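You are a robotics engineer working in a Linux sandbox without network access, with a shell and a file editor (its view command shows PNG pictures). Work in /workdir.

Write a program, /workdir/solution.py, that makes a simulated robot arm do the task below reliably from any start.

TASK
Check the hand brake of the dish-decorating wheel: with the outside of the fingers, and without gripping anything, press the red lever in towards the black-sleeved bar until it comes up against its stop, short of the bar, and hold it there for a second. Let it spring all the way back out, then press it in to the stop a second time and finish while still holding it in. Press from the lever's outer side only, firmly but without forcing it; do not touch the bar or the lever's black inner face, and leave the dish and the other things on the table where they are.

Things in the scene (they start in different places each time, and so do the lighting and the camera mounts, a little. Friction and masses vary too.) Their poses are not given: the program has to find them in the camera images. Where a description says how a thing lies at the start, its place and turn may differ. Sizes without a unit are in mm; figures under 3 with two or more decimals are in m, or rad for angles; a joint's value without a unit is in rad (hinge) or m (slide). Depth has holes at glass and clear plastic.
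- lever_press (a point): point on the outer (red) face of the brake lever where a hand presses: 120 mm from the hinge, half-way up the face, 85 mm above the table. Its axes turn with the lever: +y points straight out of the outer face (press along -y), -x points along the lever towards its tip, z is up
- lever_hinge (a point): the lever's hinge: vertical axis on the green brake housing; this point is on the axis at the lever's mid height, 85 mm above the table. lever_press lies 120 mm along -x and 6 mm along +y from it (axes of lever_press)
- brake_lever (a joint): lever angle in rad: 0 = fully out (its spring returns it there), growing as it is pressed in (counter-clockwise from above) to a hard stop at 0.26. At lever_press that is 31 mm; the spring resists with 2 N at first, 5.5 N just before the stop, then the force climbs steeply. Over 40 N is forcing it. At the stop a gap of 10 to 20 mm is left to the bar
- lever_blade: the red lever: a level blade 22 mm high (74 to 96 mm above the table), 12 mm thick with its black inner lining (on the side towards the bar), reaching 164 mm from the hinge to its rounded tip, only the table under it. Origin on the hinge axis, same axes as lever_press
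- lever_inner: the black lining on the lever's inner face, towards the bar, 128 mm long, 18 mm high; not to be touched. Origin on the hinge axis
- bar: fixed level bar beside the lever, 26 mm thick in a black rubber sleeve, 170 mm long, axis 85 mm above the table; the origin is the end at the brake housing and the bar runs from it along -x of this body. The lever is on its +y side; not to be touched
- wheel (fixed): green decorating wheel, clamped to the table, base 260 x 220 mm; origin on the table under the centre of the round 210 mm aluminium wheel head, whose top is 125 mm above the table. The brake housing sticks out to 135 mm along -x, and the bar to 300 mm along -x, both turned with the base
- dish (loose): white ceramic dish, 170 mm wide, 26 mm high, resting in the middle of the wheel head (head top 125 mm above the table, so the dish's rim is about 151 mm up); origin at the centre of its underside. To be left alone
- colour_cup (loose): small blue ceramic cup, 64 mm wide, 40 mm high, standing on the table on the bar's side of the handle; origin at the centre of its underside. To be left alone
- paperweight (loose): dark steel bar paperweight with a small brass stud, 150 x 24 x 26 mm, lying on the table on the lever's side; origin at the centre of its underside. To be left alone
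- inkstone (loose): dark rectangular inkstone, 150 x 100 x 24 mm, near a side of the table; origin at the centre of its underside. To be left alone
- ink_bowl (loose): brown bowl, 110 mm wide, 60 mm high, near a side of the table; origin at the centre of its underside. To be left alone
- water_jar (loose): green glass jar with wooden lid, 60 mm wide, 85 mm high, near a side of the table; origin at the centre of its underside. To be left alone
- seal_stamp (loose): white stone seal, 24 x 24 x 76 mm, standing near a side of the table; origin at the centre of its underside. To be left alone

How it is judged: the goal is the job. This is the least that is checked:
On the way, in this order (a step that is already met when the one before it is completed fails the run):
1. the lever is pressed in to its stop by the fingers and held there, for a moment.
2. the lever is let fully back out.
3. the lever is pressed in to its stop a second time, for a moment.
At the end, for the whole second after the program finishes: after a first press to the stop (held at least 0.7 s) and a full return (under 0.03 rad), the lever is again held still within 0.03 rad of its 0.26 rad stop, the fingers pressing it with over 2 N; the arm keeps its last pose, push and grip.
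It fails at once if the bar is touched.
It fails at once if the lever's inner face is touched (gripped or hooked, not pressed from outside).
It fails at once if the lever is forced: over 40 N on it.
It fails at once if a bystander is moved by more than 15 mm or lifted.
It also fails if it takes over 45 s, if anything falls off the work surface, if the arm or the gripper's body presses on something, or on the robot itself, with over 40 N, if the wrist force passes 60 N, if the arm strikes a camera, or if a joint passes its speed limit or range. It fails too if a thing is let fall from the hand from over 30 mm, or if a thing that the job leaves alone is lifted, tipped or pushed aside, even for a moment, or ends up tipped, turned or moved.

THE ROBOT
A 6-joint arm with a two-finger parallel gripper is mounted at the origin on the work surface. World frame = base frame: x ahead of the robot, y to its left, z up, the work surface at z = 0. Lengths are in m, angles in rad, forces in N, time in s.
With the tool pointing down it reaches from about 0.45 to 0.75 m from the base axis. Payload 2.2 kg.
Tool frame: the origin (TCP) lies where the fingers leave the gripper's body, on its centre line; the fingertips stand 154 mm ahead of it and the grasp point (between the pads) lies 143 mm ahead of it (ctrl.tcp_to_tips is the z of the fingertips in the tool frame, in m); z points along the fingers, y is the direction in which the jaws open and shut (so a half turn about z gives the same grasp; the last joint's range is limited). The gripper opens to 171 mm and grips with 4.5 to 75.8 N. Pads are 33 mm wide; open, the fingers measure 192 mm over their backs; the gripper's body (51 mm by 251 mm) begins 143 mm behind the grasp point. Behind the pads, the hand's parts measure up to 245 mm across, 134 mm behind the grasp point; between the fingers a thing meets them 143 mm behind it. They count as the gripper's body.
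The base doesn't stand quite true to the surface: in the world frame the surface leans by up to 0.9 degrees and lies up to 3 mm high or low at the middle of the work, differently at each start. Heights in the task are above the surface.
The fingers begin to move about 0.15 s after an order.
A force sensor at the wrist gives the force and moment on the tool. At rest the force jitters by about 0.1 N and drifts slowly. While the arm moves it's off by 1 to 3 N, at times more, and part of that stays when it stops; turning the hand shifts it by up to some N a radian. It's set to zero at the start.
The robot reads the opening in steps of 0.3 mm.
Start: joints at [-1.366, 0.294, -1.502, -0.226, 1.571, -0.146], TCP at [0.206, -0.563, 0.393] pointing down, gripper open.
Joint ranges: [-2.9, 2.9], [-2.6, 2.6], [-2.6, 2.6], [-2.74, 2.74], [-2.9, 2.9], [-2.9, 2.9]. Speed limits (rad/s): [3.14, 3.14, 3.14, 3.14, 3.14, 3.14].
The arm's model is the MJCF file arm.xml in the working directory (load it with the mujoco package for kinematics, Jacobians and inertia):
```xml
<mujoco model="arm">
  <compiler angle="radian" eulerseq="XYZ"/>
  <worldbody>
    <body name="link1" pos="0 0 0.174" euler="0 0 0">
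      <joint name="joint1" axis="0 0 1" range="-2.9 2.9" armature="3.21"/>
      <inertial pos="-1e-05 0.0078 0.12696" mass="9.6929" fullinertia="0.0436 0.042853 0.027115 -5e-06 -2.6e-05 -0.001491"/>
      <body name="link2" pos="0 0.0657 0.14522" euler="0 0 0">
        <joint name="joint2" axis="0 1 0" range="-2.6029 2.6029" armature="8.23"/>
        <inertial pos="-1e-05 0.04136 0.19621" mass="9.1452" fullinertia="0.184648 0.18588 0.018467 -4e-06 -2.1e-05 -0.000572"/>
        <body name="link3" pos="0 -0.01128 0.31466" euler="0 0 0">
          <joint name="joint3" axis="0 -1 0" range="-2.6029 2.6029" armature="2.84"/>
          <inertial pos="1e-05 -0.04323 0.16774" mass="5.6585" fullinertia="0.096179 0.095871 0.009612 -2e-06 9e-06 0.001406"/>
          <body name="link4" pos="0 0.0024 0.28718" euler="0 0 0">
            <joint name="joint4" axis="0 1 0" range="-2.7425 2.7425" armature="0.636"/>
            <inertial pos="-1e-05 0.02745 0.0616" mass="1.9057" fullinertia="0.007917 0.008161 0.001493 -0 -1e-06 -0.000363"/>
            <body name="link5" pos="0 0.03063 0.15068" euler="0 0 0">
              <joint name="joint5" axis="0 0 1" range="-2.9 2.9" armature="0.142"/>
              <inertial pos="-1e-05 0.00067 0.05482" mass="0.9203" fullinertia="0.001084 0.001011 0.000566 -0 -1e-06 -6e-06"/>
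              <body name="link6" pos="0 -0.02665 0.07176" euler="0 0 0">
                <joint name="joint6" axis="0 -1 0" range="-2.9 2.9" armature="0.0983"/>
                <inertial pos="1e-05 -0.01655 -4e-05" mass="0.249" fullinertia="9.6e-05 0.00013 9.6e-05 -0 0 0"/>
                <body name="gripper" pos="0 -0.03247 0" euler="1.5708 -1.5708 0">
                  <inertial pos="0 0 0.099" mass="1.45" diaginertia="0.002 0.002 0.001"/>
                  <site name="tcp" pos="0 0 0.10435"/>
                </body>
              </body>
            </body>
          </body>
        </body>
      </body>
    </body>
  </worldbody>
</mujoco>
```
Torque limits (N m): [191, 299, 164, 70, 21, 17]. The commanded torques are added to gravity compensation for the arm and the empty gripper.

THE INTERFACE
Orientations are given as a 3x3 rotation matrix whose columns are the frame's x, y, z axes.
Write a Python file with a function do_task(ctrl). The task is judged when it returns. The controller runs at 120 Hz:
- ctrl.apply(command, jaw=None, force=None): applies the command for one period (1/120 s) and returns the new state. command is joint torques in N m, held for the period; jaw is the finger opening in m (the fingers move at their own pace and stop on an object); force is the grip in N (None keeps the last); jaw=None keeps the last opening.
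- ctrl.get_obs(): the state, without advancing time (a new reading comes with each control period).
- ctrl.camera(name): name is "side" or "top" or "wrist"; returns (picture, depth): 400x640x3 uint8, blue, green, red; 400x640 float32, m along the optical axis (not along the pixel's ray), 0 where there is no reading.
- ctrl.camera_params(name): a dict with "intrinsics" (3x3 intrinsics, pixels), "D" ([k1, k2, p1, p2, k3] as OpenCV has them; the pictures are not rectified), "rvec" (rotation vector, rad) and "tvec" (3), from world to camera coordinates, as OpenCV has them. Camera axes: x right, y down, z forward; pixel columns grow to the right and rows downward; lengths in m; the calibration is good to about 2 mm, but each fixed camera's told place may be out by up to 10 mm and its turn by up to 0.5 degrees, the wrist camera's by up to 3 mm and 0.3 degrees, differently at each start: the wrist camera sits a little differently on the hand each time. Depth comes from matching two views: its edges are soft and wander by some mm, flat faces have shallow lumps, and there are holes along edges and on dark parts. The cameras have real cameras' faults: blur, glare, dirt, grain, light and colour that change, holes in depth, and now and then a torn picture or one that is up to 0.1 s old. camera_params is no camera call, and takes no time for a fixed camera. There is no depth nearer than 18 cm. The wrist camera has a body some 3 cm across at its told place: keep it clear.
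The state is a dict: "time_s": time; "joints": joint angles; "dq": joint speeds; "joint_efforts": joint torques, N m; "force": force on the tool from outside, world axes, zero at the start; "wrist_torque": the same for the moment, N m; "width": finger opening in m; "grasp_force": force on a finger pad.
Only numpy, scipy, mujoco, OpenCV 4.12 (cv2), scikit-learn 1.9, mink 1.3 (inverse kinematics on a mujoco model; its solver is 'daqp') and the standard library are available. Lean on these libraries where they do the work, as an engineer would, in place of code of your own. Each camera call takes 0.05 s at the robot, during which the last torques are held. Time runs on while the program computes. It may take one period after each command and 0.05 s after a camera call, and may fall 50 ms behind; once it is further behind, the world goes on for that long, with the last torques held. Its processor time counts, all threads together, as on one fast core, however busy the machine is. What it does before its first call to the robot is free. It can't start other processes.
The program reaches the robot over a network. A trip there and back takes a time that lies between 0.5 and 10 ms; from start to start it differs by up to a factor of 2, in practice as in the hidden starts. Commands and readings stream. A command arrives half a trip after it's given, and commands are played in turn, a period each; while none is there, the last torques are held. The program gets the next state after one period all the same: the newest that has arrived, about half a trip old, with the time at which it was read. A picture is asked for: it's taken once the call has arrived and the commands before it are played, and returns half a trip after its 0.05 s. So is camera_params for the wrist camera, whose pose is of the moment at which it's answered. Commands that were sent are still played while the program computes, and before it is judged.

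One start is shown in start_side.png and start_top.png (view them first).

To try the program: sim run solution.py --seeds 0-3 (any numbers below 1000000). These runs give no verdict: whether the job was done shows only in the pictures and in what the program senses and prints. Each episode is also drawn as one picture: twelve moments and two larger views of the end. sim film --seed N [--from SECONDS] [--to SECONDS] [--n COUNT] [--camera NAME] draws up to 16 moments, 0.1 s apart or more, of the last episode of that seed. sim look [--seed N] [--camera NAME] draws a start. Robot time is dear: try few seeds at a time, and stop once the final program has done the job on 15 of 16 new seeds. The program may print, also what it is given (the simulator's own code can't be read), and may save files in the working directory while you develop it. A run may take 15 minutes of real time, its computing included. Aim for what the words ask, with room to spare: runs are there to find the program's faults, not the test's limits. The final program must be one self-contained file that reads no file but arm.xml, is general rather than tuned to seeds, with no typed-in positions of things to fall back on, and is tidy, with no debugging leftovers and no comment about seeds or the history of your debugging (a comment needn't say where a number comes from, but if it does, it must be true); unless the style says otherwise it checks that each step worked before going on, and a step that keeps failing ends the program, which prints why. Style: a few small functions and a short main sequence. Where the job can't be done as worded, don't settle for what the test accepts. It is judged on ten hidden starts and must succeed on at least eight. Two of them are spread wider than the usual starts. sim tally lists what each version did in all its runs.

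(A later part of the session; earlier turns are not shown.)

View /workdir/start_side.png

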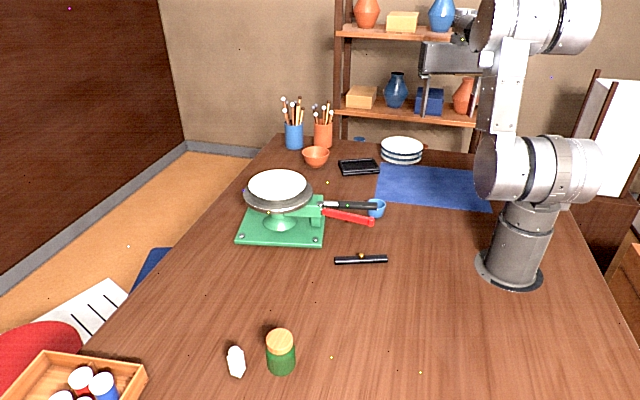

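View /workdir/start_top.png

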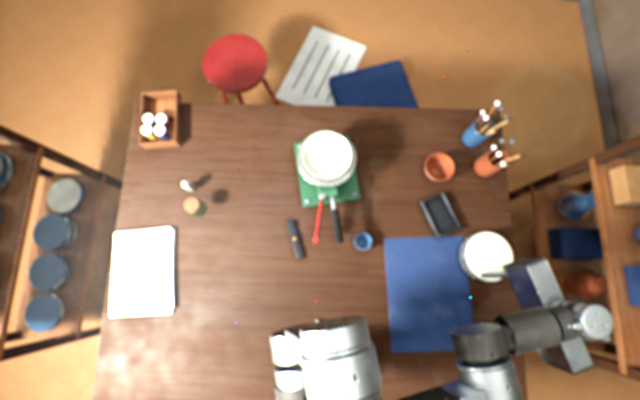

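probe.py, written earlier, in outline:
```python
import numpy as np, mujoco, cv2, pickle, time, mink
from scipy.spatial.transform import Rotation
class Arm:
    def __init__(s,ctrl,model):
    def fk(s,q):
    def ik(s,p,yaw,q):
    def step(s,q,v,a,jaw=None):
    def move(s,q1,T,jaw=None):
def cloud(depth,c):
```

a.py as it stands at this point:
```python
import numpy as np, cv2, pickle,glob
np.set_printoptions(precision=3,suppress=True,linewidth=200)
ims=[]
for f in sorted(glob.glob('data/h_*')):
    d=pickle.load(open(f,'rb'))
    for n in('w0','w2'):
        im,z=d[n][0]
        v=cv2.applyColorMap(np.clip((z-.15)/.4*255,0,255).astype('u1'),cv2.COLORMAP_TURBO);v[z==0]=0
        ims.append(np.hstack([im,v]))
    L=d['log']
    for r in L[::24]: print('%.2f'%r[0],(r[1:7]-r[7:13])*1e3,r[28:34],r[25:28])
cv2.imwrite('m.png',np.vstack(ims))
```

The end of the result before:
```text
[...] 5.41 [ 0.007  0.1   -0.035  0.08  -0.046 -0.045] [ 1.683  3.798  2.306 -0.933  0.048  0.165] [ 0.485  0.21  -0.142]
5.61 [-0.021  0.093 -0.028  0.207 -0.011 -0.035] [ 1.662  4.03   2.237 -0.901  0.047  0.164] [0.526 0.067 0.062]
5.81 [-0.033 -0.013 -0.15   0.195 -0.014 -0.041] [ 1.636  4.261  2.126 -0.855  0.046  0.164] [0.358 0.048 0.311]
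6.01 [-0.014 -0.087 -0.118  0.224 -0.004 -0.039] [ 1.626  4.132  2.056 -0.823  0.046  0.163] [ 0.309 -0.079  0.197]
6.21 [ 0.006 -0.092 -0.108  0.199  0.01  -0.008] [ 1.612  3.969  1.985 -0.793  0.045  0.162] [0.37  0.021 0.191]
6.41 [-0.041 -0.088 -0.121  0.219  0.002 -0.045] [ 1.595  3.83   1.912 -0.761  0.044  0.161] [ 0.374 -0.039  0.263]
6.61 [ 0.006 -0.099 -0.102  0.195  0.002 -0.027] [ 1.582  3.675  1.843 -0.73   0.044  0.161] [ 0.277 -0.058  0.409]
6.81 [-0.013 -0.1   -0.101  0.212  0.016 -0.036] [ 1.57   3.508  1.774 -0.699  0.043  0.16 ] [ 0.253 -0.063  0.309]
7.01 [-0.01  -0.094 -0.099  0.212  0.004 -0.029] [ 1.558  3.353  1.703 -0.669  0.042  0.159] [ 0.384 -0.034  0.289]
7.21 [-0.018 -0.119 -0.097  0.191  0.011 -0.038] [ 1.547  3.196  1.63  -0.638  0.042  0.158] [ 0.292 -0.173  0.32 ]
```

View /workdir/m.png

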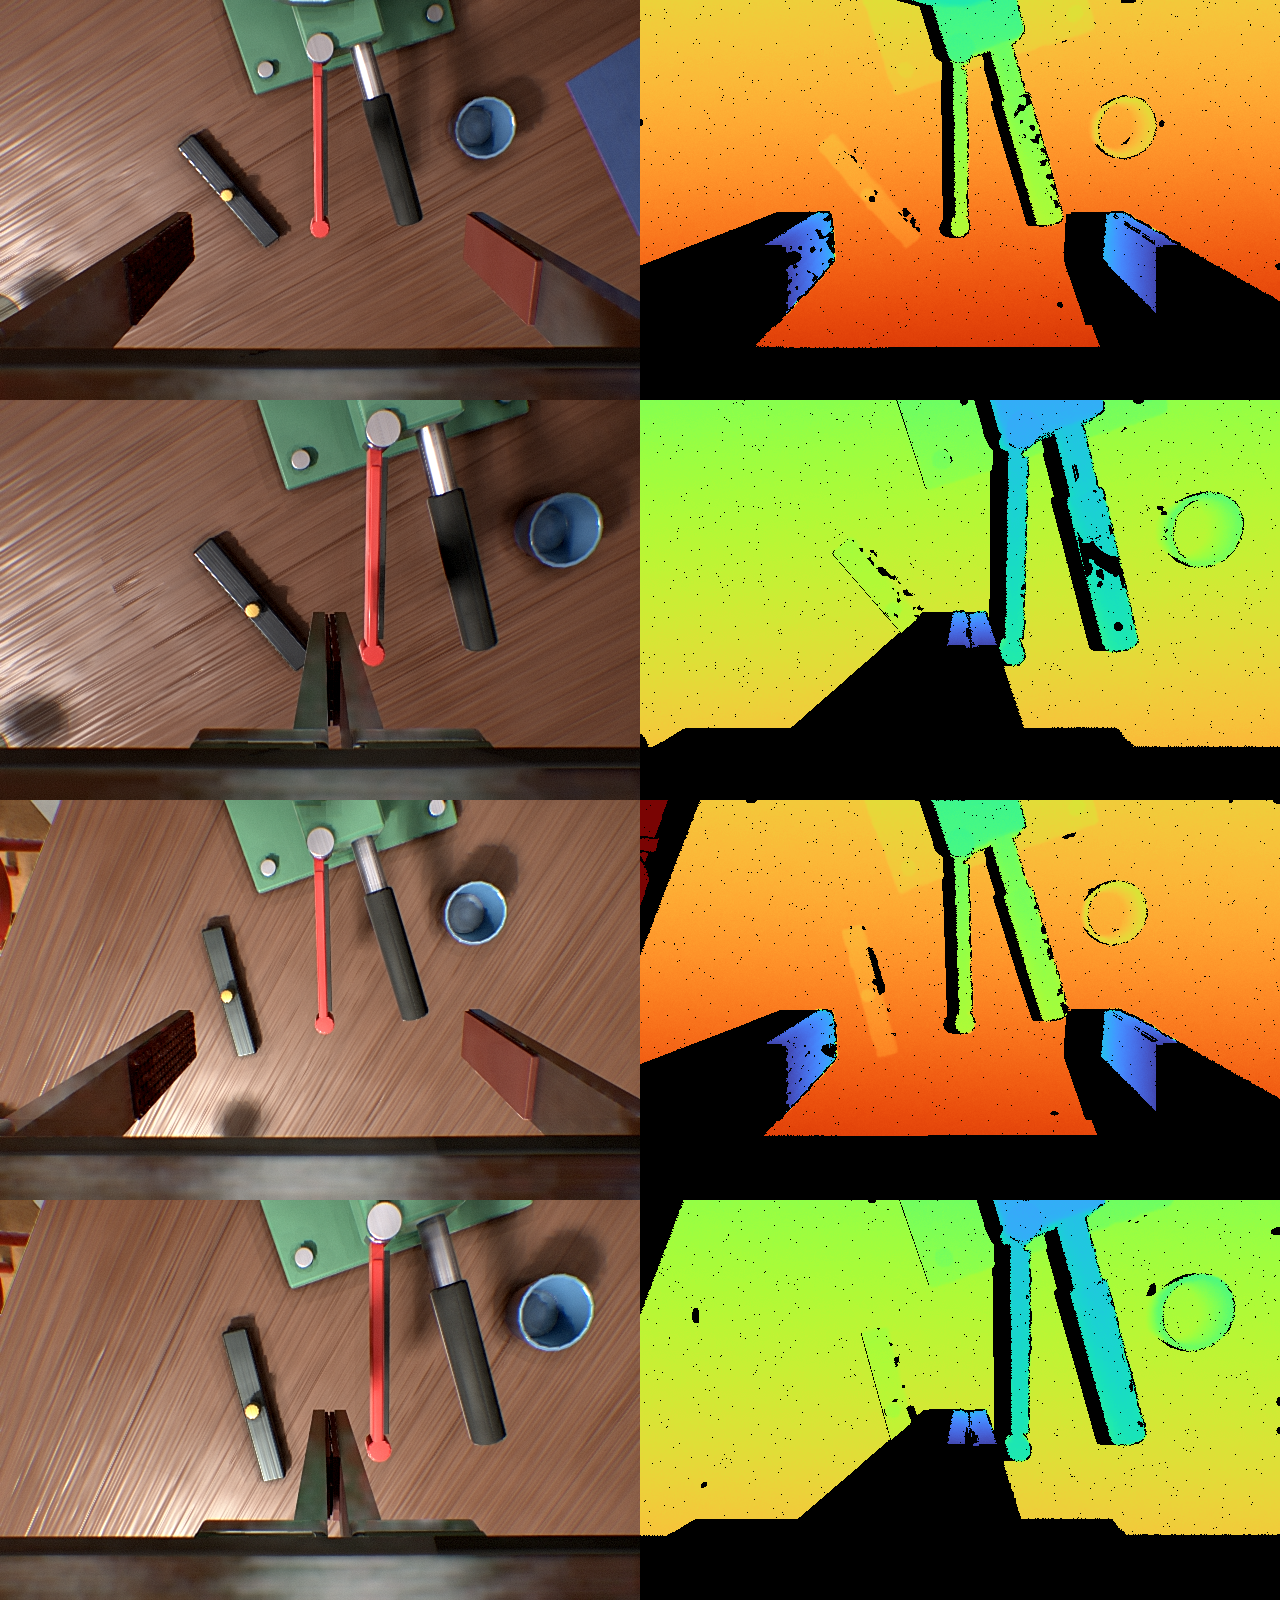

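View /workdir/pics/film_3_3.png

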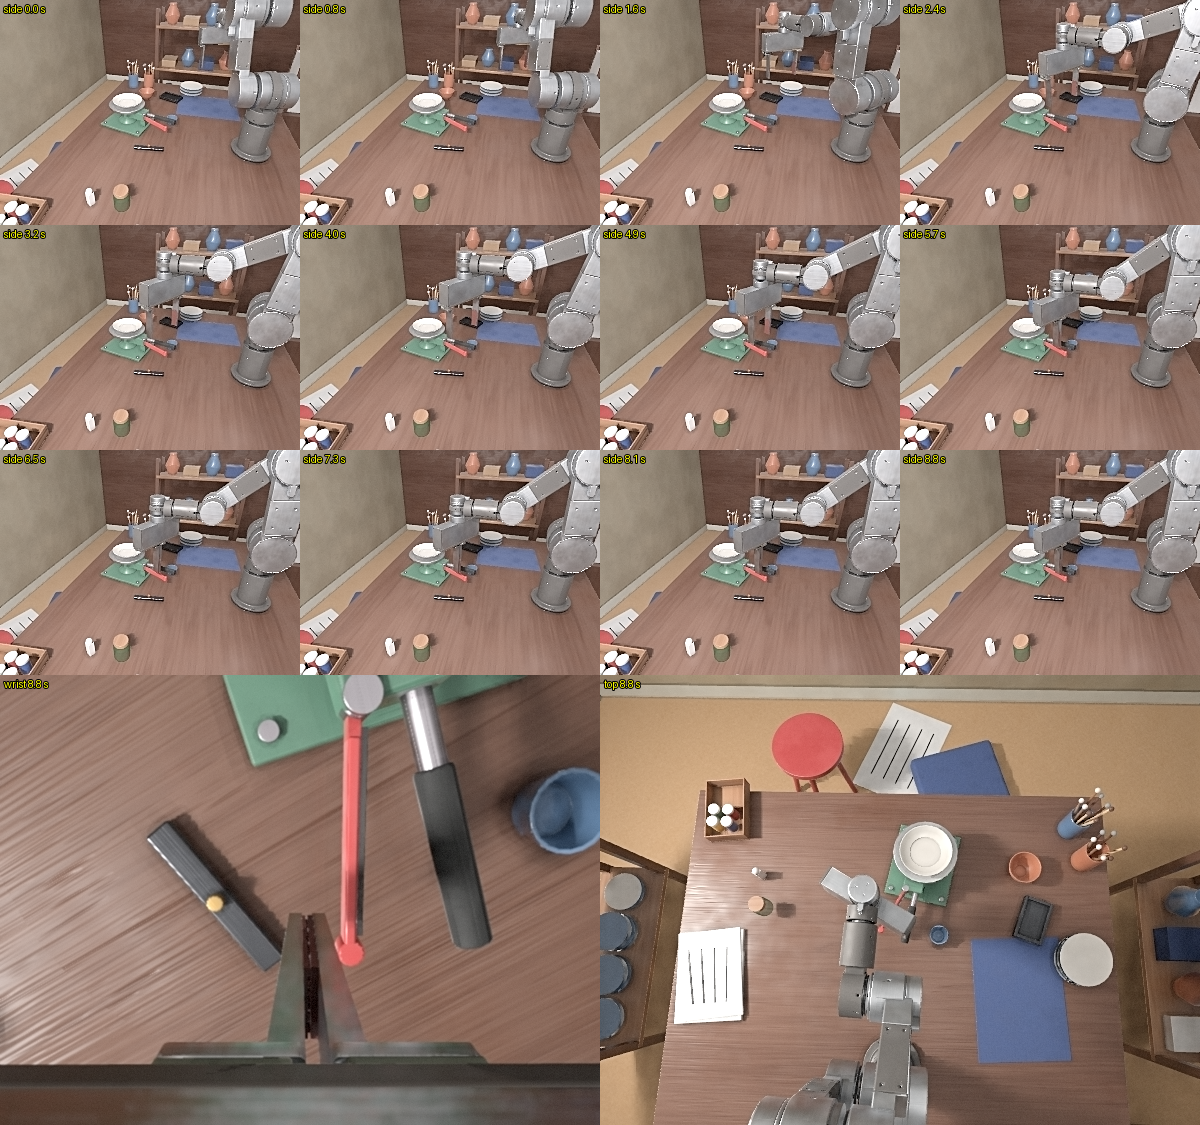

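```bash
cd /workdir; cat > a.py <<'E'
import numpy as np, cv2, pickle,glob
from probe import cloud
np.set_printoptions(precision=4,suppress=True,linewidth=200)
ims=[]
for f in sorted(glob.glob('data/[hp]_*')):
    d=pickle.load(open(f,'rb'));row=[]
    for n in('top','side','w0','w1','w2'):
        if n not in d: continue
        (im,z),c=d[n];P=cloud(z,c);F=cv2.blur(im,(3,3)).astype(float)
        red=(F[...,2]-F[...,:2].max(2))/(F[...,2]+10)
        band=(abs(P[...,2]-.088)<.025)&(z>0)
        if n in('top','side','w0'):
            v=cv2.applyColorMap(np.clip(red/.8*255,0,255).astype('u1'),cv2.COLORMAP_TURBO);v[~band]//=3;row.append(v)
        if n[0]=='w':
            p=P[band&(red>.45)];c0=p.mean(0);ax=np.linalg.svd(p[:,:2]-c0[:2],full_matrices=False)[2][0];ax*=np.sign(ax[0])
            s=p[:,:2]@ax;t=(p[:,:2]-c0[:2])@[-ax[1],ax[0]]
            T=P[(abs(P[...,2])<.012)&(z>0)];co=np.linalg.lstsq(np.c_[T[:,:2],np.ones(len(T))],T[:,2])[0]
            print(n,len(p),c0,np.arctan2(ax[1],ax[0]),np.percentile(s,[0,.5,99.5,100]),np.percentile(t,[2,50,98]),np.percentile(p[:,2],[10,50,90]),co@[*c0[:2],1])
    while len(row)<3: row.append(row[0]*0)
    ims.append(np.hstack(row))
cv2.imwrite('m.png',np.vstack(ims))
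E
python3 a.py
```

View /workdir/m.png

```text
w0 1652 [0.484  0.0115 0.0934] -0.5099756318117776 [0.335  0.3422 0.494  0.4958] [-0.0059  0.      0.0059] [0.0921 0.0938 0.0951] -0.0014205605287922743
w1 1641 [0.4835 0.0118 0.0935] -0.5102038061345003 [0.3354 0.343  0.4939 0.4964] [-0.006  -0.      0.0053] [0.0923 0.0938 0.0951] -0.00143730793465248
w2 2892 [0.486  0.011  0.0929] -0.511657690625256 [0.3343 0.3425 0.494  0.4952] [-0.0061  0.0001  0.0056] [0.0906 0.0935 0.0948] -0.001461106893670878
w0 1654 [0.631  0.1437 0.0942] -1.020256744644432 [0.1263 0.1346 0.2852 0.2864] [-0.0062  0.      0.0054] [0.0929 0.0945 0.0957] -0.0006216090900553681
w1 1637 [0.6311 0.1435 0.0942] -1.0198537462253554 [0.1297 0.1353 0.2853 0.2868] [-0.0061  0.      0.005 ] [0.093  0.0945 0.0957] -0.0006058983818810976
w2 3000 [0.6333 0.1409 0.0938] -1.024148267616145 [0.1199 0.1326 0.2836 0.286 ] [-0.006   0.0001  0.0051] [0.0916 0.0944 0.0957] -0.0005119147676690859
```

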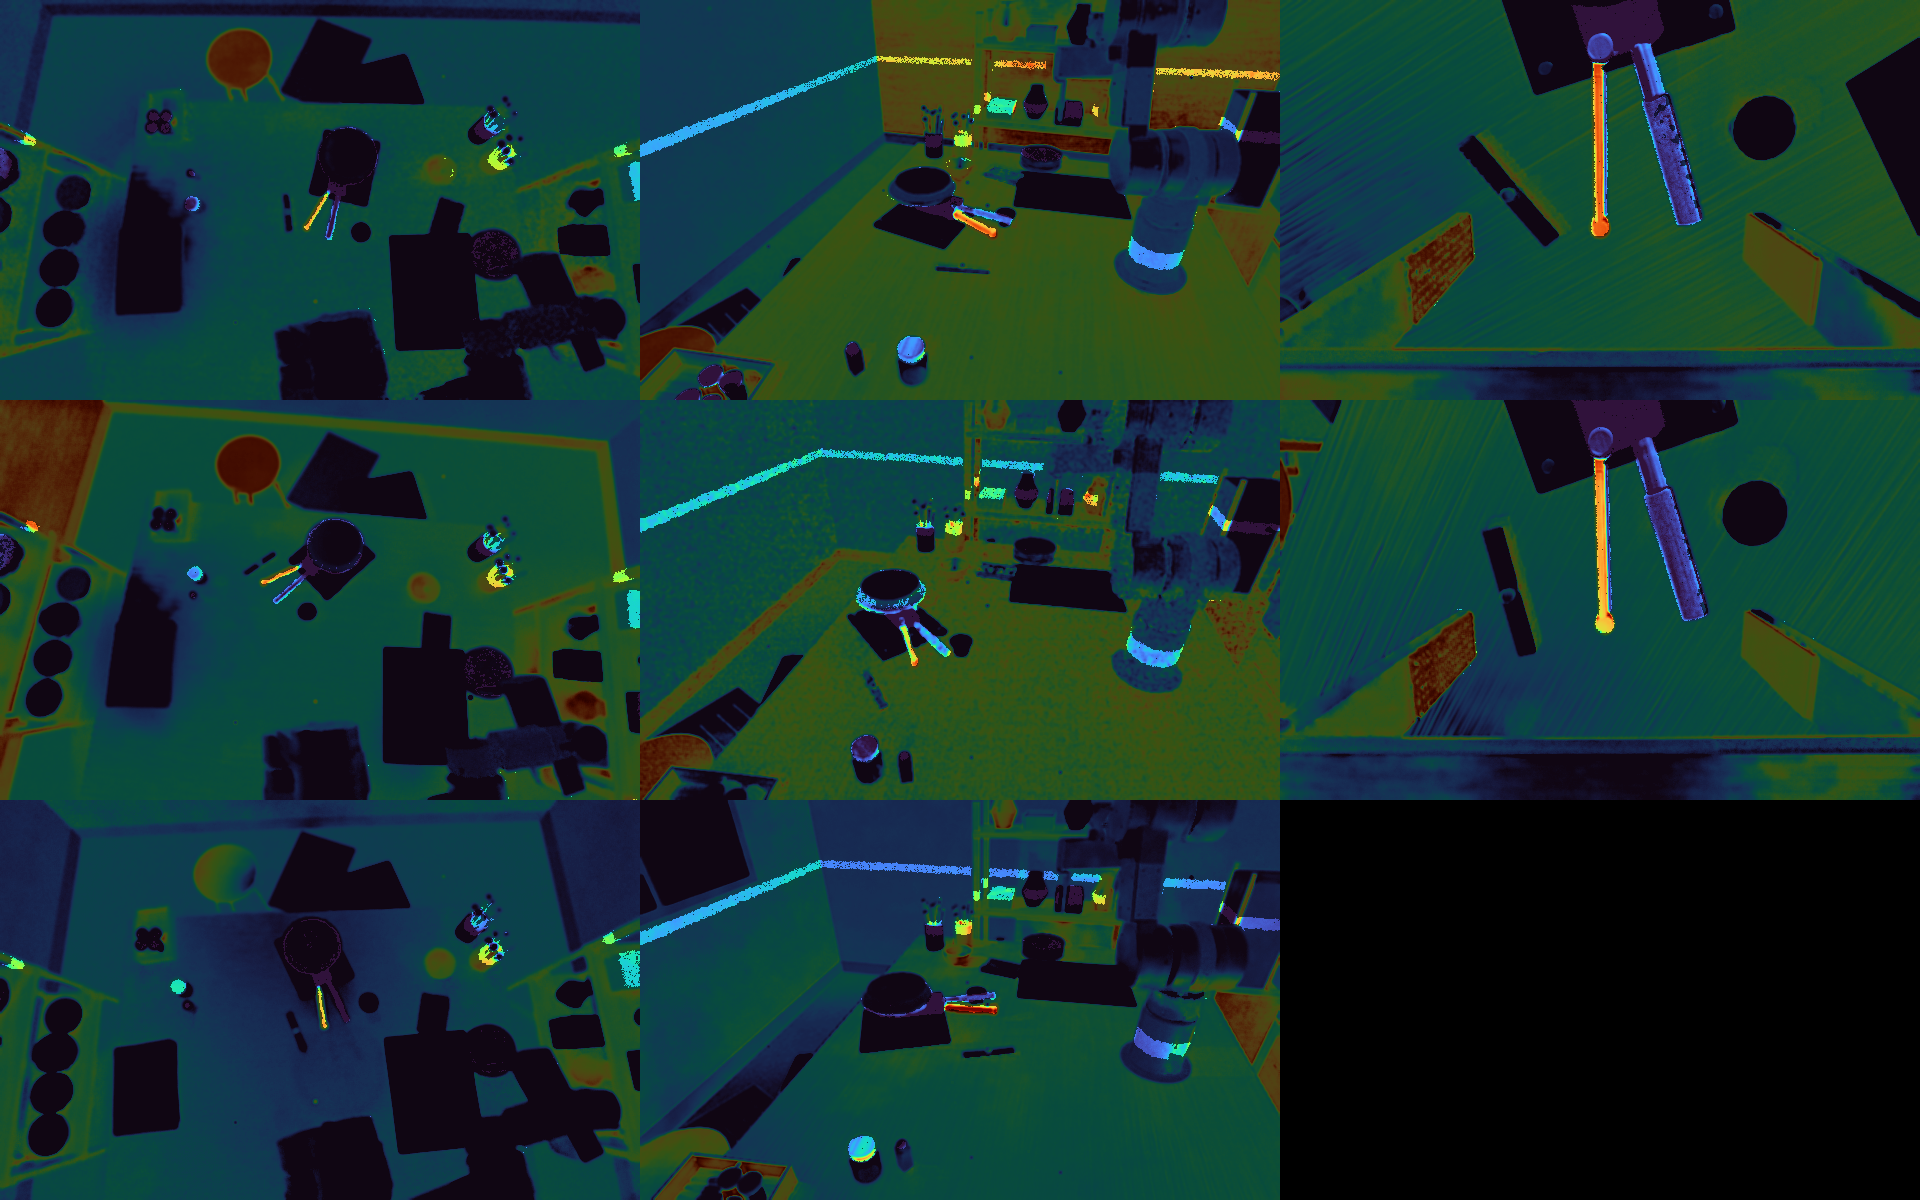

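```bash
cd /workdir; cat > solution.py <<'E'
"""Check the decorating wheel's hand brake: press the lever to its stop, let it out, press again.

The lever is found in a fixed camera and measured with the wrist camera. The back of the shut
fingers then follows the lever's arc until the wrist force shows the stop, where the force is
regulated. The wrist camera confirms the lever's angle at the stop and after its return.
"""
from collections import namedtuple

import cv2
import mink
import mujoco
import numpy as np
from scipy.interpolate import CubicSpline
from scipy.spatial.transform import Rotation
from sklearn.cluster import DBSCAN

DT = 1 / 120
KP, KD, KI = 250.0, 27.0, 900.0  # joint servo gains per unit inertia
FORCE_GAIN = 4.0                 # 1/s

LEVER_LENGTH = 0.164             # hinge to tip
LEVER_HEIGHTS = (0.060, 0.115)   # band that holds the blade, allowing for camera errors
PRESS_RADIUS = 0.120             # hinge to the press point
PRESS_OFFSET = 0.006 + 0.0105    # lever's centre line to the shut fingers' centre line
STOP_ANGLE = 0.26
ANGLE_TOLERANCE = 0.03

HOVER_HEIGHT = 0.20              # fingertips; clears the dish
TIP_DEPTH = 0.024                # fingertips below the lever's top: they cover its whole face
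CLEAR_ANGLE = -0.15              # place on the arc where the fingers stand 18 mm off the lever
LAST_ANGLE = 0.36                # the fingers never go further: still well short of the bar
PRESS_SPEED = 0.15               # rad/s along the arc
STOP_FORCE = 10.0                # more than the spring gives, with the sensor's error
HOLD_FORCE = 14.0
SPRING_FORCE = 5.5               # the spring just before the stop
MAX_FORCE = 25.0

Lever = namedtuple("Lever", "hinge yaw top")  # yaw: heading from the tip to the hinge

MODEL = mujoco.MjModel.from_xml_path("arm.xml")
MODEL.opt.gravity[:] = 0  # the robot compensates gravity itself


class TaskError(Exception):
    """A step did not work; the message says why."""


def heading(yaw):
    return np.array([np.cos(yaw), np.sin(yaw)])


def wrap(angle):
    return (angle + np.pi) % (2 * np.pi) - np.pi


class Arm:
    """Joint servo along planned paths, and force control at the fingertips."""

    def __init__(self, ctrl):
        self.ctrl = ctrl
        self.data = mujoco.MjData(MODEL)
        self.obs = ctrl.get_obs()
        self.target = self.obs["joints"].copy()
        self.trim = np.zeros(6)  # integral torque, shared by position and force control
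        self.force_zero = np.zeros(3)
        self.sense()

    def sense(self):
        """Update the fingertips' place and Jacobian, the inertia and the contact force."""
        self.data.qpos[:], self.data.qvel[:] = self.obs["joints"], self.obs["dq"]
        mujoco.mj_forward(MODEL, self.data)
        tcp = self.data.site("tcp")
        self.tips = tcp.xpos + tcp.xmat.reshape(3, 3)[:, 2] * self.ctrl.tcp_to_tips
        self.jacobian, self.inertia = np.zeros((3, 6)), np.zeros((6, 6))
        mujoco.mj_jac(MODEL, self.data, self.jacobian, None, self.tips, MODEL.body("gripper").id)
        mujoco.mj_fullM(MODEL, self.data, self.inertia)
        self.force = self.obs["force"] - self.force_zero

    def solve(self, tips, yaw, seed):
        """Joint angles that put the fingertips at `tips`, pointing down, tool x along `yaw`."""
        down = mink.SO3.from_matrix(Rotation.from_euler("xz", [np.pi, yaw]).as_matrix())
        task = mink.FrameTask("tcp", "site", position_cost=1.0, orientation_cost=0.3, gain=0.7)
        task.set_target(mink.SE3.from_rotation_and_translation(down, tips + [0, 0, self.ctrl.tcp_to_tips]))
        config = mink.Configuration(MODEL, seed)
        for _ in range(60):
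            if np.linalg.norm(task.compute_error(config)) < 1e-4:
                return config.q
            config.integrate_inplace(mink.solve_ik(config, [task], 1.0, "daqp", damping=1e-4), 1.0)
        raise TaskError(f"the fingertips cannot reach {np.round(tips, 3)}")

    def plan(self, knots, poses):
        """Joint-space spline through (tips, yaw) poses, one for each knot."""
        joints = [self.target]
        for tips, yaw in poses:
            joints.append(self.solve(tips, yaw, joints[-1]))
        return CubicSpline(knots, joints[1:])

    def step(self, speed=0.0, acceleration=0.0, jaw=None, integrate=True):
        """Servo towards self.target for one period."""
        error = self.target - self.obs["joints"]
        if integrate:
            self.trim += self.inertia @ error * KI * DT
        wanted = acceleration + KP * error + KD * (speed - self.obs["dq"])
        self.obs = self.ctrl.apply(self.inertia @ wanted + self.data.qfrc_bias + self.trim, jaw=jaw)
        self.sense()

    def rest(self, duration, jaw=None, integrate=True):
        """Stand still; returns the mean wrist force."""
        forces = []
        for _ in range(round(duration / DT)):
            self.step(jaw=jaw, integrate=integrate)
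            forces.append(self.obs["force"])
        return np.mean(forces, axis=0)

    def follow(self, path, start, end, duration, max_force=STOP_FORCE):
        """Run smoothly along a path; if the hand meets something, stop and go back."""
        timing = CubicSpline([0, duration], [start, end], bc_type="clamped")
        for t in np.linspace(0, duration, round(duration / DT)):
            s, ds, dds = timing(t), timing(t, 1), timing(t, 2)
            self.target = path(s)
            self.step(path(s, 1) * ds, path(s, 1) * dds + path(s, 2) * ds**2)
            if np.linalg.norm(self.force) > max_force:
                self.follow(path, s, start, duration, np.inf)
                raise TaskError("the hand met something on its way")

    def move_to(self, joints, duration):
        self.follow(CubicSpline([0, 1], [self.target, joints]), 0, 1, duration)

    def push(self, direction, force):
        """Regulate the fingertips' push along `direction` for one period."""
        shortfall = force + self.force @ direction
        self.trim += self.jacobian.T @ direction * FORCE_GAIN * shortfall * DT
        self.step(integrate=False)


def coloured_points(ctrl, camera):
    """World points at the lever's height in a new picture, with their redness and greenness."""
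    picture, depth = ctrl.camera(camera)
    params = ctrl.camera_params(camera)
    rows, cols = np.nonzero(depth > 0)
    pixels = np.column_stack([cols, rows]).astype(np.float32)
    rays = cv2.undistortPoints(pixels[:, None], params["intrinsics"], params["D"])[:, 0]
    in_camera = np.column_stack([rays, np.ones(len(rays))]) * depth[rows, cols, None]
    points = (in_camera - params["tvec"]) @ cv2.Rodrigues(params["rvec"])[0]
    keep = (points[:, 2] > LEVER_HEIGHTS[0]) & (points[:, 2] < LEVER_HEIGHTS[1])
    keep &= np.hypot(points[:, 0], points[:, 1]) < 1.0
    blue, green, red = cv2.blur(picture, (3, 3))[rows[keep], cols[keep]].T.astype(float)
    return points[keep], (red - np.maximum(green, blue)) / (red + 10), (green - red) / (green + 10)


def red_blades(points, redness, min_length):
    """Yield a Lever for each end of each long, thin, red cluster, the reddest first."""
    for threshold in (0.5, 0.42, 0.34, 0.26, 0.18):
        red = points[redness > threshold]
        red = red[::len(red) // 1500 + 1]
        if len(red) < 30:
            continue
        labels = DBSCAN(eps=0.012, min_samples=4).fit_predict(red[:, :2])
        for label in range(labels.max() + 1):
            blade = red[labels == label]
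            line = cv2.fitLine(blade[:, :2].astype(np.float32), cv2.DIST_L2, 0, 1e-4, 1e-4).ravel()
            axis, centre = line[:2], line[2:]
            along = (blade[:, :2] - centre) @ axis
            across = (blade[:, :2] - centre) @ [-axis[1], axis[0]]
            low, high = np.percentile(along, [0.3, 99.7])
            if min_length < high - low < LEVER_LENGTH + 0.02 and across.std() < 0.007:
                for tip, inwards in ((centre + low * axis, axis), (centre + high * axis, -axis)):
                    yield Lever(tip + LEVER_LENGTH * inwards, np.arctan2(inwards[1], inwards[0]),
                                np.percentile(blade[:, 2], 70))


def find_lever(arm):
    """Rough lever pose from a fixed camera: a red blade with the green housing at its hinge."""
    for camera in ("top", "side") * 4:
        points, redness, greenness = coloured_points(arm.ctrl, camera)
        arm.rest(0.1)
        green = points[greenness > 0.12, :2]
        for lever in red_blades(points, redness, min_length=0.125):
            if np.sum(np.linalg.norm(green - lever.hinge, axis=1) < 0.06) > 20:
                return lever
    raise TaskError("neither fixed camera shows the red lever on its green housing")


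def measure_lever(arm, expected, min_length):
    """Lever pose near `expected`, from two wrist pictures that agree."""
    sightings = []
    for _ in range(6):
        arm.rest(0.1, integrate=False)
        points, redness, _ = coloured_points(arm.ctrl, "wrist")
        near = np.linalg.norm(points[:, :2] - expected.hinge, axis=1) < LEVER_LENGTH + 0.05
        blades = red_blades(points[near], redness[near], min_length)
        lever = next((b for b in blades if abs(wrap(b.yaw - expected.yaw)) < 0.6), None)
        if lever is None:
            continue
        for other in sightings:
            turn = wrap(other.yaw - lever.yaw)
            if abs(turn) < 0.012 and np.linalg.norm(other.hinge - lever.hinge) < 0.005:
                return Lever((lever.hinge + other.hinge) / 2, lever.yaw + turn / 2, (lever.top + other.top) / 2)
        sightings.append(lever)
    raise TaskError("the wrist camera gives no steady view of the lever")


def lever_angle(arm, lever):
    """The lever's present angle, from the part of it that the lowered wrist camera can see."""
    return wrap(measure_lever(arm, lever, min_length=0.05).yaw - lever.yaw)


def finger_pose(lever, angle, height):
    """(tips, yaw) that lays a finger's back on the press point of a lever turned by `angle`."""
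    yaw = lever.yaw + angle
    place = lever.hinge - PRESS_RADIUS * heading(yaw) + PRESS_OFFSET * heading(yaw + np.pi / 2)
    return np.append(place, height), yaw


def finger_angle(arm, lever):
    """How far along the lever's arc the fingers are."""
    x, y = lever.hinge - arm.tips[:2]
    return wrap(np.arctan2(y, x) + np.arctan2(PRESS_OFFSET, PRESS_RADIUS) - lever.yaw)


def press_direction(lever, angle):
    return np.append(heading(lever.yaw + angle - np.pi / 2), 0)


def hover_over(arm, lever):
    """Carry the open hand to where the wrist camera sees the whole lever."""
    tips, yaw = finger_pose(lever, 0.1, HOVER_HEIGHT)
    seed = arm.target.copy()
    seed[0] = np.arctan2(tips[1], tips[0])
    seed[5] = wrap(seed[0] - yaw)
    arm.move_to(arm.solve(tips, yaw, seed), 3.0)
    arm.force_zero = arm.rest(0.4)


def lower_beside(arm, lever):
    """Shut the fingers and lower them outside the lever; returns the path along its arc."""
    heights = np.linspace(HOVER_HEIGHT, lever.top - TIP_DEPTH, 4)
    descent = arm.plan(np.linspace(0, 1, 4), [finger_pose(lever, CLEAR_ANGLE, h) for h in heights])
    arm.rest(0.1, jaw=0.0)
    arm.move_to(descent(0), 1.2)
    for _ in range(10):
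        arm.force_zero = arm.rest(0.3)
        if arm.obs["width"] < 0.003:
            break
    else:
        raise TaskError("the fingers did not shut")
    arm.follow(descent, 0, 1, 2.0)
    arm.rest(0.3)
    angles = np.linspace(CLEAR_ANGLE, LAST_ANGLE, 5)
    return arm.plan(angles, [finger_pose(lever, angle, heights[-1]) for angle in angles])


def advance_to_stop(arm, lever, arc):
    """Creep along the arc until the force shows the stop; returns the place reached on it."""
    arm.force_zero = arm.rest(0.3)
    angle, speed, force = CLEAR_ANGLE, 0.0, 0.0
    while force < STOP_FORCE and angle < LAST_ANGLE:
        speed = min(PRESS_SPEED, speed + PRESS_SPEED * DT / 0.3)
        angle += speed * DT
        arm.target = arc(angle)
        arm.step(arc(angle, 1) * speed)
        force += 0.3 * (-arm.force @ press_direction(lever, angle) - force)
    return angle


def hold(arm, lever, force, duration):
    """Keep a set force on the lever; False if the fingers overshoot or the force runs high."""
    for _ in range(round(duration / DT)):
        if finger_angle(arm, lever) > LAST_ANGLE or np.linalg.norm(arm.force) > MAX_FORCE:
            return False
        arm.push(press_direction(lever, STOP_ANGLE), force)
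    return True


def release(arm, lever, arc, reached):
    """Ease off, back away along the arc and check that the lever has sprung fully out."""
    hold(arm, lever, SPRING_FORCE, 0.4)
    arm.follow(arc, reached, CLEAR_ANGLE, 2.2, max_force=np.inf)
    arm.rest(0.4)
    angle = lever_angle(arm, lever)
    if abs(angle) > ANGLE_TOLERANCE:
        raise TaskError(f"the lever did not spring back out: it stands at {angle:.3f} rad")
    print(f"lever back out at {angle:.3f} rad")


def press(arm, lever, arc):
    """Press the lever to its stop and hold it for over a second; returns the place on the arc."""
    for _ in range(2):
        reached = advance_to_stop(arm, lever, arc)
        held = hold(arm, lever, HOLD_FORCE, 1.2)
        if held:
            angle = lever_angle(arm, lever)
            force = (arm.force_zero - arm.rest(0.2, integrate=False)) @ press_direction(lever, STOP_ANGLE)
            print(f"lever held at {angle:.3f} rad with {force:.1f} N")
            if angle > STOP_ANGLE - ANGLE_TOLERANCE and force > STOP_FORCE:
                return reached
        release(arm, lever, arc, reached)
    raise TaskError("in two tries the lever could not be held against its stop")


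def do_task(ctrl):
    arm = Arm(ctrl)
    try:
        rough = find_lever(arm)
        hover_over(arm, rough)
        lever = measure_lever(arm, rough, min_length=0.135)
        arc = lower_beside(arm, lever)
        reached = press(arm, lever, arc)
        release(arm, lever, arc, reached)
        press(arm, lever, arc)
        print("brake checked; holding the lever at its stop")
    except TaskError as error:
        print(f"stopped: {error}")
E
cat > wrap.txt <<'E'

import pickle, time
_do=do_task
class _P:
    def __init__(s,c): s.c=c; s.tcp_to_tips=c.tcp_to_tips; s.pics=[]; s.log=[]; s.t=0
    def get_obs(s): return s.c.get_obs()
    def apply(s,u,jaw=None,force=None):
        o=s.c.apply(u,jaw=jaw,force=force); a=_A[0]; s.t=o['time_s']
        s.log.append(np.r_[o['time_s'],o['joints'],a.target,u,o['force']-a.force_zero,a.tips,o['width'],o['grasp_force']]); return o
    def camera(s,n): s.last=s.c.camera(n); return s.last
    def camera_params(s,n):
        p=s.c.camera_params(n); s.pics.append((s.t,n,s.last,p)); return p
_A=[];_L=[]
_i=Arm.__init__
def _init(s,c): _A.append(s); _i(s,c)
Arm.__init__=_init
_lb=lower_beside
def lower_beside(a,l): _L.append(tuple(l)); return _lb(a,l)
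_ho=hover_over
def hover_over(a,l): _L.append(tuple(l)); return _ho(a,l)
def do_task(ctrl):
    p=_P(ctrl)
    try: _do(p)
    finally:
        print(_L,[n for _,n,_,_ in p.pics])
        pickle.dump(dict(pics=p.pics,log=np.array(p.log),L=_L),open('data/r_%d.pkl'%int(time.time()*1000),'wb'))
E
cat > off.py <<'E'
import pickle,glob,time,numpy as np
import solution as S
class C:
    tcp_to_tips=.1541
    def __init__(s,x): s.x=x
    def camera(s,n): return s.x[0]
    def camera_params(s,n): return s.x[1]
    def get_obs(s): return dict(joints=np.array([-1.366, 0.294, -1.502, -0.226, 1.571, -0.146]),dq=np.zeros(6),force=np.zeros(3))
if __name__=='__main__':
  for f in sorted(glob.glob('data/[hp]_*')):
    d=pickle.load(open(f,'rb'))
    for n in('top','side','w0','w2'):
        if n not in d: continue
        t=time.process_time();p,r,g=S.coloured_points(C(d[n]),n);t1=time.process_time()
        it=S.red_blades(p,r,.125);L=[next(it,None),next(it,None)];t2=time.process_time()
        print(n,'%.3f %.3f'%(t1-t,t2-t1),[(l.hinge.round(4),round(float(l.yaw),3),round(l.top,4),int(np.sum(np.linalg.norm(p[g>.12,:2]-l.hinge,axis=1)<.06))) for l in L if l])
  a=S.Arm(C(None))
  for hx in (.5,.6,.7,.85):
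    for hy in (-.25,0,.25):
      for yaw in (-1.5,0,1.1):
        l=S.Lever(np.array([hx,hy]),yaw,.096);o=[]
        for h,an in((.2,.1),(.07,.3)):
          tips,y=S.finger_pose(l,an,h);seed=a.target.copy();seed[0]=np.arctan2(tips[1],tips[0]);seed[5]=S.wrap(seed[0]-y)
          t=time.time()
          try:o.append((a.solve(tips,y,seed).round(2),round(time.time()-t,3)))
          except S.TaskError as e:o.append(e)
        print(hx,hy,yaw,o)
E
python3 off.py
```

```text
top 0.094 0.045 [(array([ 0.5663, -0.041 ]), -0.514, np.float64(0.0949), 160), (array([0.3948, 0.0558]), 2.628, np.float64(0.0949), 0)]
side 0.143 0.029 [(array([ 0.5653, -0.0262]), -0.488, np.float64(0.0948), 314), (array([0.4112, 0.0556]), 2.654, np.float64(0.0948), 0)]
w0 0.113 0.027 [(array([ 0.561 , -0.0316]), -0.509, np.float64(0.0944), 3155), (array([0.4086, 0.0535]), 2.632, np.float64(0.0944), 0)]
w2 0.113 0.048 [(array([ 0.5617, -0.0315]), -0.51, np.float64(0.0941), 2372), (array([0.4092, 0.0538]), 2.632, np.float64(0.0941), 0)]
top 0.163 0.016 [(array([0.6717, 0.0616]), -1.055, np.float64(0.0861), 165), (array([0.5769, 0.2289]), 2.086, np.float64(0.0861), 0)]
side 0.157 0.019 [(array([0.676 , 0.0637]), -1.043, np.float64(0.0851), 226), (array([0.5871, 0.2162]), 2.099, np.float64(0.0851), 0)]
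w0 0.125 0.049 [(array([0.6801, 0.0646]), -1.014, np.float64(0.095), 3093), (array([0.5851, 0.217 ]), 2.128, np.float64(0.095), 0)]
w2 0.126 0.049 [(array([0.6794, 0.066 ]), -1.02, np.float64(0.095), 1644), (array([0.5867, 0.2168]), 2.122, np.float64(0.095), 0)]
top 0.115 0.028 [(array([ 0.6081, -0.0032]), 0.124, np.float64(0.086), 175), (array([ 0.4147, -0.0272]), -3.018, np.float64(0.086), 0)]
side 0.114 0.016 [(array([ 0.6139, -0.0232]), 0.077, np.float64(0.0857), 281), (array([ 0.4372, -0.0369]), -3.064, np.float64(0.0857), 0)]
0.5 -0.25 -1.5 [(array([-0.43,  0.06, -1.92, -0.41,  1.57,  0.97]), 0.005), (array([-0.45,  0.29, -2.22, -0.94,  1.57,  0.75]), 0.004)]
0.5 -0.25 0 [(array([-0.77, -0.14, -2.11, -0.41,  1.57, -0.87]), 0.004), (array([-0.81,  0.24, -2.31, -0.97,  1.57, -1.11]), 0.003)]
0.5 -0.25 1.1 [(array([-0.83,  0.23, -1.73, -0.39,  1.57, -2.03]), 0.003), (array([-0.82,  0.53, -1.83, -0.79,  1.57, -2.22]), 0.003)]
0.5 0 -1.5 [(array([ 0.07,  0.06, -1.93, -0.42,  1.57,  1.47]), 0.002), (array([ 0.06,  0.29, -2.23, -0.95,  1.57,  1.26]), 0.002)]
0.5 0 0 [(array([-0.22, -0.41, -2.3 , -0.32,  1.57, -0.32]), 0.002), (array([-0.28,  0.  , -2.6 , -1.03,  1.57, -0.58]), 0.002)]
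0.5 0 1.1 [(array([-0.43, -0.13, -2.11, -0.41,  1.57, -1.63]), 0.002), (array([-0.43,  0.26, -2.27, -0.96,  1.57, -1.83]), 0.002)]
0.5 0.25 -1.5 [(array([ 0.5 ,  0.39, -1.51, -0.33,  1.57,  1.9 ]), 0.002), (array([ 0.52,  0.55, -1.8 , -0.77,  1.57,  1.72]), 0.002)]
0.5 0.25 0 [(array([ 0.4 , -0.12, -2.1 , -0.41,  1.57,  0.3 ]), 0.002), (array([ 0.35,  0.18, -2.38, -1.  ,  1.57,  0.05]), 0.002)]
0.5 0.25 1.1 [(array([ 0.13, -0.09, -2.08, -0.41,  1.57, -1.07]), 0.002), (array([ 0.1 ,  0.28, -2.25, -0.95,  1.57, -1.3 ]), 0.002)]
0.6 -0.25 -1.5 [(array([-0.36,  0.36, -1.55, -0.34,  1.57,  1.04]), 0.002), (array([-0.38,  0.52, -1.84, -0.79,  1.57,  0.82]), 0.003)]
0.6 -0.25 0 [(array([-0.64,  0.14, -1.83, -0.4 ,  1.57, -0.74]), 0.003), (array([-0.67,  0.44, -1.99, -0.86,  1.57, -0.97]), 0.003)]
0.6 -0.25 1.1 [(array([-0.72,  0.47, -1.38, -0.29,  1.57, -1.92]), 0.003), (array([-0.71,  0.73, -1.46, -0.62,  1.57, -2.11]), 0.003)]
0.6 0 -1.5 [(array([ 0.06,  0.35, -1.56, -0.34,  1.57,  1.46]), 0.003), (array([ 0.05,  0.51, -1.86, -0.8 ,  1.57,  1.25]), 0.002)]
0.6 0 0 [(array([-0.17, -0.05, -2.03, -0.42,  1.57, -0.27]), 0.002), (array([-0.22,  0.27, -2.25, -0.96,  1.57, -0.52]), 0.002)]
0.6 0 1.1 [(array([-0.35,  0.18, -1.79, -0.4 ,  1.57, -1.55]), 0.003), (array([-0.35,  0.49, -1.89, -0.81,  1.57, -1.75]), 0.003)]
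0.6 0.25 -1.5 [(array([ 0.43,  0.65, -1.1 , -0.18,  1.57,  1.83]), 0.003), (array([ 0.44,  0.75, -1.42, -0.6 ,  1.57,  1.64]), 0.003)]
0.6 0.25 0 [(array([ 0.33,  0.16, -1.82, -0.4 ,  1.57,  0.23]), 0.003), (array([ 0.28,  0.39, -2.06, -0.88,  1.57, -0.02]), 0.003)]
0.6 0.25 1.1 [(array([ 0.1 ,  0.21, -1.75, -0.39,  1.57, -1.1 ]), 0.003), (array([ 0.08,  0.5 , -1.88, -0.81,  1.57, -1.32]), 0.003)]
0.7 -0.25 -1.5 [(array([-0.31,  0.67, -1.06, -0.17,  1.57,  1.09]), 0.004), (array([-0.32,  0.76, -1.39, -0.59,  1.57,  0.88]), 0.004)]
0.7 -0.25 0 [(array([-0.54,  0.42, -1.47, -0.32,  1.57, -0.64]), 0.003), (array([-0.57,  0.65, -1.61, -0.69,  1.57, -0.87]), 0.003)]
0.7 -0.25 1.1 [(array([-0.63,  0.77, -0.89, -0.09,  1.57, -1.83]), 0.003), (array([-0.62,  0.99, -0.96, -0.37,  1.57, -2.02]), 0.003)]
0.7 0 -1.5 [(array([ 0.05,  0.67, -1.07, -0.17,  1.57,  1.45]), 0.004), (array([ 0.05,  0.76, -1.41, -0.59,  1.57,  1.25]), 0.002)]
0.7 0 0 [(array([-0.14,  0.27, -1.68, -0.38,  1.57, -0.24]), 0.002), (array([-0.19,  0.51, -1.87, -0.8 ,  1.57, -0.49]), 0.002)]
0.7 0 1.1 [(array([-0.3 ,  0.48, -1.37, -0.28,  1.57, -1.5 ]), 0.002), (array([-0.3 ,  0.73, -1.45, -0.61,  1.57, -1.7 ]), 0.002)]
0.7 0.25 -1.5 [(array([ 0.38,  1.09, -0.3 ,  0.18,  1.57,  1.78]), 0.003), (array([ 0.39,  1.02, -0.89, -0.34,  1.57,  1.59]), 0.002)]
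0.7 0.25 0 [(array([ 0.28,  0.43, -1.45, -0.31,  1.57,  0.18]), 0.002), (array([ 0.24,  0.61, -1.68, -0.72,  1.57, -0.06]), 0.002)]
0.7 0.25 1.1 [(array([ 0.09,  0.5 , -1.34, -0.27,  1.57, -1.11]), 0.002), (array([ 0.07,  0.74, -1.43, -0.61,  1.57, -1.33]), 0.003)]
0.85 -0.25 -1.5 [TaskError('the fingertips cannot reach [ 0.846 -0.129  0.2  ]'), TaskError('the fingertips cannot reach [ 0.822 -0.132  0.07 ]')]
0.85 -0.25 0 [(array([-0.44,  0.94, -0.58,  0.05,  1.57, -0.54]), 0.002), (array([-0.47,  1.07, -0.79, -0.29,  1.57, -0.77]), 0.002)]
0.85 -0.25 1.1 [TaskError('the fingertips cannot reach [ 0.791 -0.356  0.2  ]'), TaskError('the fingertips cannot reach [ 0.813 -0.365  0.07 ]')]
0.85 0 -1.5 [TaskError('the fingertips cannot reach [0.846 0.121 0.2  ]'), TaskError('the fingertips cannot reach [0.822 0.118 0.07 ]')]
0.85 0 0 [(array([-0.11,  0.76, -0.92, -0.11,  1.57, -0.21]), 0.002), (array([-0.15,  0.9 , -1.14, -0.46,  1.57, -0.45]), 0.002)]
0.85 0 1.1 [TaskError('the fingertips cannot reach [ 0.791 -0.106  0.2  ]'), (array([-0.25,  1.35, -0.22,  0.  ,  1.57, -1.65]), 0.003)]
0.85 0.25 -1.5 [TaskError('the fingertips cannot reach [0.846 0.371 0.2  ]'), TaskError('the fingertips cannot reach [0.822 0.368 0.07 ]')]
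0.85 0.25 0 [(array([ 0.22,  0.96, -0.55,  0.06,  1.57,  0.12]), 0.002), (array([ 0.19,  1.02, -0.9 , -0.34,  1.57, -0.11]), 0.002)]
0.85 0.25 1.1 [TaskError('the fingertips cannot reach [0.791 0.144 0.2  ]'), (array([ 0.06,  1.41, -0.1 ,  0.06,  1.57, -1.34]), 0.003)]
```

```bash
cd /workdir; python3 - <<'E'
s=open('solution.py').read()
a=s.index("    rows, cols = np.nonzero(depth > 0)");b=s.index("    return points[keep], (red")
s=s[:a]+'''    intrinsics = params["intrinsics"]
    maps = cv2.initUndistortRectifyMap(intrinsics, params["D"], None, intrinsics, depth.shape[::-1], cv2.CV_32FC1)
    picture = cv2.remap(cv2.blur(picture, (3, 3)), *maps, cv2.INTER_LINEAR)
    depth = cv2.remap(depth, *maps, cv2.INTER_NEAREST)
    to_world = cv2.Rodrigues(params["rvec"])[0].T
    rows, cols = np.indices(depth.shape, dtype=np.float32)
    points = cv2.transform(cv2.merge([cols * depth, rows * depth, depth]),
                           np.column_stack([to_world @ np.linalg.inv(intrinsics), -to_world @ params["tvec"]]))
    keep = (depth > 0) & (points[..., 2] > LEVER_HEIGHTS[0]) & (points[..., 2] < LEVER_HEIGHTS[1])
    keep &= np.hypot(points[..., 0], points[..., 1]) < 1.0
    blue, green, red = picture[keep].T.astype(float)
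'''+s[b:]
s=s.replace("return points[keep], (red","return points[keep].astype(float), (red").replace("len(red) // 1500","len(red) // 1000")
open('solution.py','w').write(s)
E
python3 off.py | head -10; cat solution.py wrap.txt > dev.py; sim run dev.py --seeds 3-4
```

```text
top 0.024 0.004 [(array([ 0.5663, -0.041 ]), -0.514, np.float64(0.0949), 160), (array([0.3948, 0.0558]), 2.628, np.float64(0.0949), 0)]
side 0.011 0.003 [(array([ 0.5654, -0.0262]), -0.488, np.float64(0.0948), 315), (array([0.4112, 0.0556]), 2.654, np.float64(0.0948), 0)]
w0 0.009 0.004 [(array([ 0.5618, -0.032 ]), -0.508, np.float64(0.0943), 3151), (array([0.4086, 0.0533]), 2.634, np.float64(0.0943), 0)]
w2 0.012 0.004 [(array([ 0.5607, -0.0306]), -0.508, np.float64(0.0941), 2201), (array([0.4089, 0.0539]), 2.633, np.float64(0.0941), 0)]
top 0.010 0.002 [(array([0.6706, 0.0629]), -1.058, np.float64(0.086), 165), (array([0.5771, 0.2289]), 2.084, np.float64(0.086), 0)]
side 0.009 0.004 [(array([0.6766, 0.064 ]), -1.037, np.float64(0.0854), 224), (array([0.5854, 0.2183]), 2.105, np.float64(0.0854), 0)]
w0 0.010 0.003 [(array([0.68  , 0.0645]), -1.015, np.float64(0.095), 3007), (array([0.5853, 0.2168]), 2.127, np.float64(0.095), 0)]
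w2 0.010 0.004 [(array([0.679 , 0.0658]), -1.024, np.float64(0.095), 1469), (array([0.5869, 0.2173]), 2.117, np.float64(0.095), 0)]
top 0.010 0.003 [(array([ 0.6081, -0.0032]), 0.124, np.float64(0.086), 175), (array([ 0.4147, -0.0272]), -3.018, np.float64(0.086), 0)]
side 0.009 0.002 [(array([ 0.614 , -0.0232]), 0.077, np.float64(0.0857), 282), (array([ 0.4372, -0.0369]), -3.064, np.float64(0.0857), 0)]
seed 3: ran (22.88 s)
  peaks (forces smoothed over 0.04 s; joint_speed as a share of its limit): {'wrist_N': 14.01, 'joint_speed': 0.2}
  printed:
    lever held at 0.235 rad with 14.0 N
    lever back out at 0.000 rad
    lever held at 0.234 rad with 14.0 N
    brake checked; holding the lever at its stop
    [(array([ 0.56631352, -0.0409976 ]), np.float32(-0.513703), np.float64(0.09490007236599922)), (array([ 0.55966801, -0.03083325]), np.float32(-0.5062723), np.float64(0.09441000521183014))] ['top', 'wrist', 'wrist', 'wrist', 'wrist', 'wrist', 'wrist', 'wrist', 'wrist']
seed 4: ran (25.63 s)
  peaks (forces smoothed over 0.04 s; joint_speed as a share of its limit): {'wrist_N': 15.29, 'joint_speed': 0.24}
  printed:
    lever held at 0.227 rad with 13.9 N
    lever back out at -0.001 rad
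    lever held at 0.225 rad with 13.8 N
    lever back out at -0.001 rad
    stopped: in two tries the lever could not be held against its stop
    [(array([0.67061904, 0.06294044]), np.float32(-1.0578121), np.float64(0.08599673807621001)), (array([0.67918758, 0.06582537]), np.float32(-1.0145248), np.float64(0.09502487070858479))] ['top', 'wrist', 'wrist', 'wrist', 'wrist', 'wrist', 'wrist', 'wrist', 'wrist', 'wrist', 'wrist']
seed 3 drawn, picture: /workdir/pics/film_5_3.png
seed 4 drawn, picture: /workdir/pics/film_5_4.png
2 run
```

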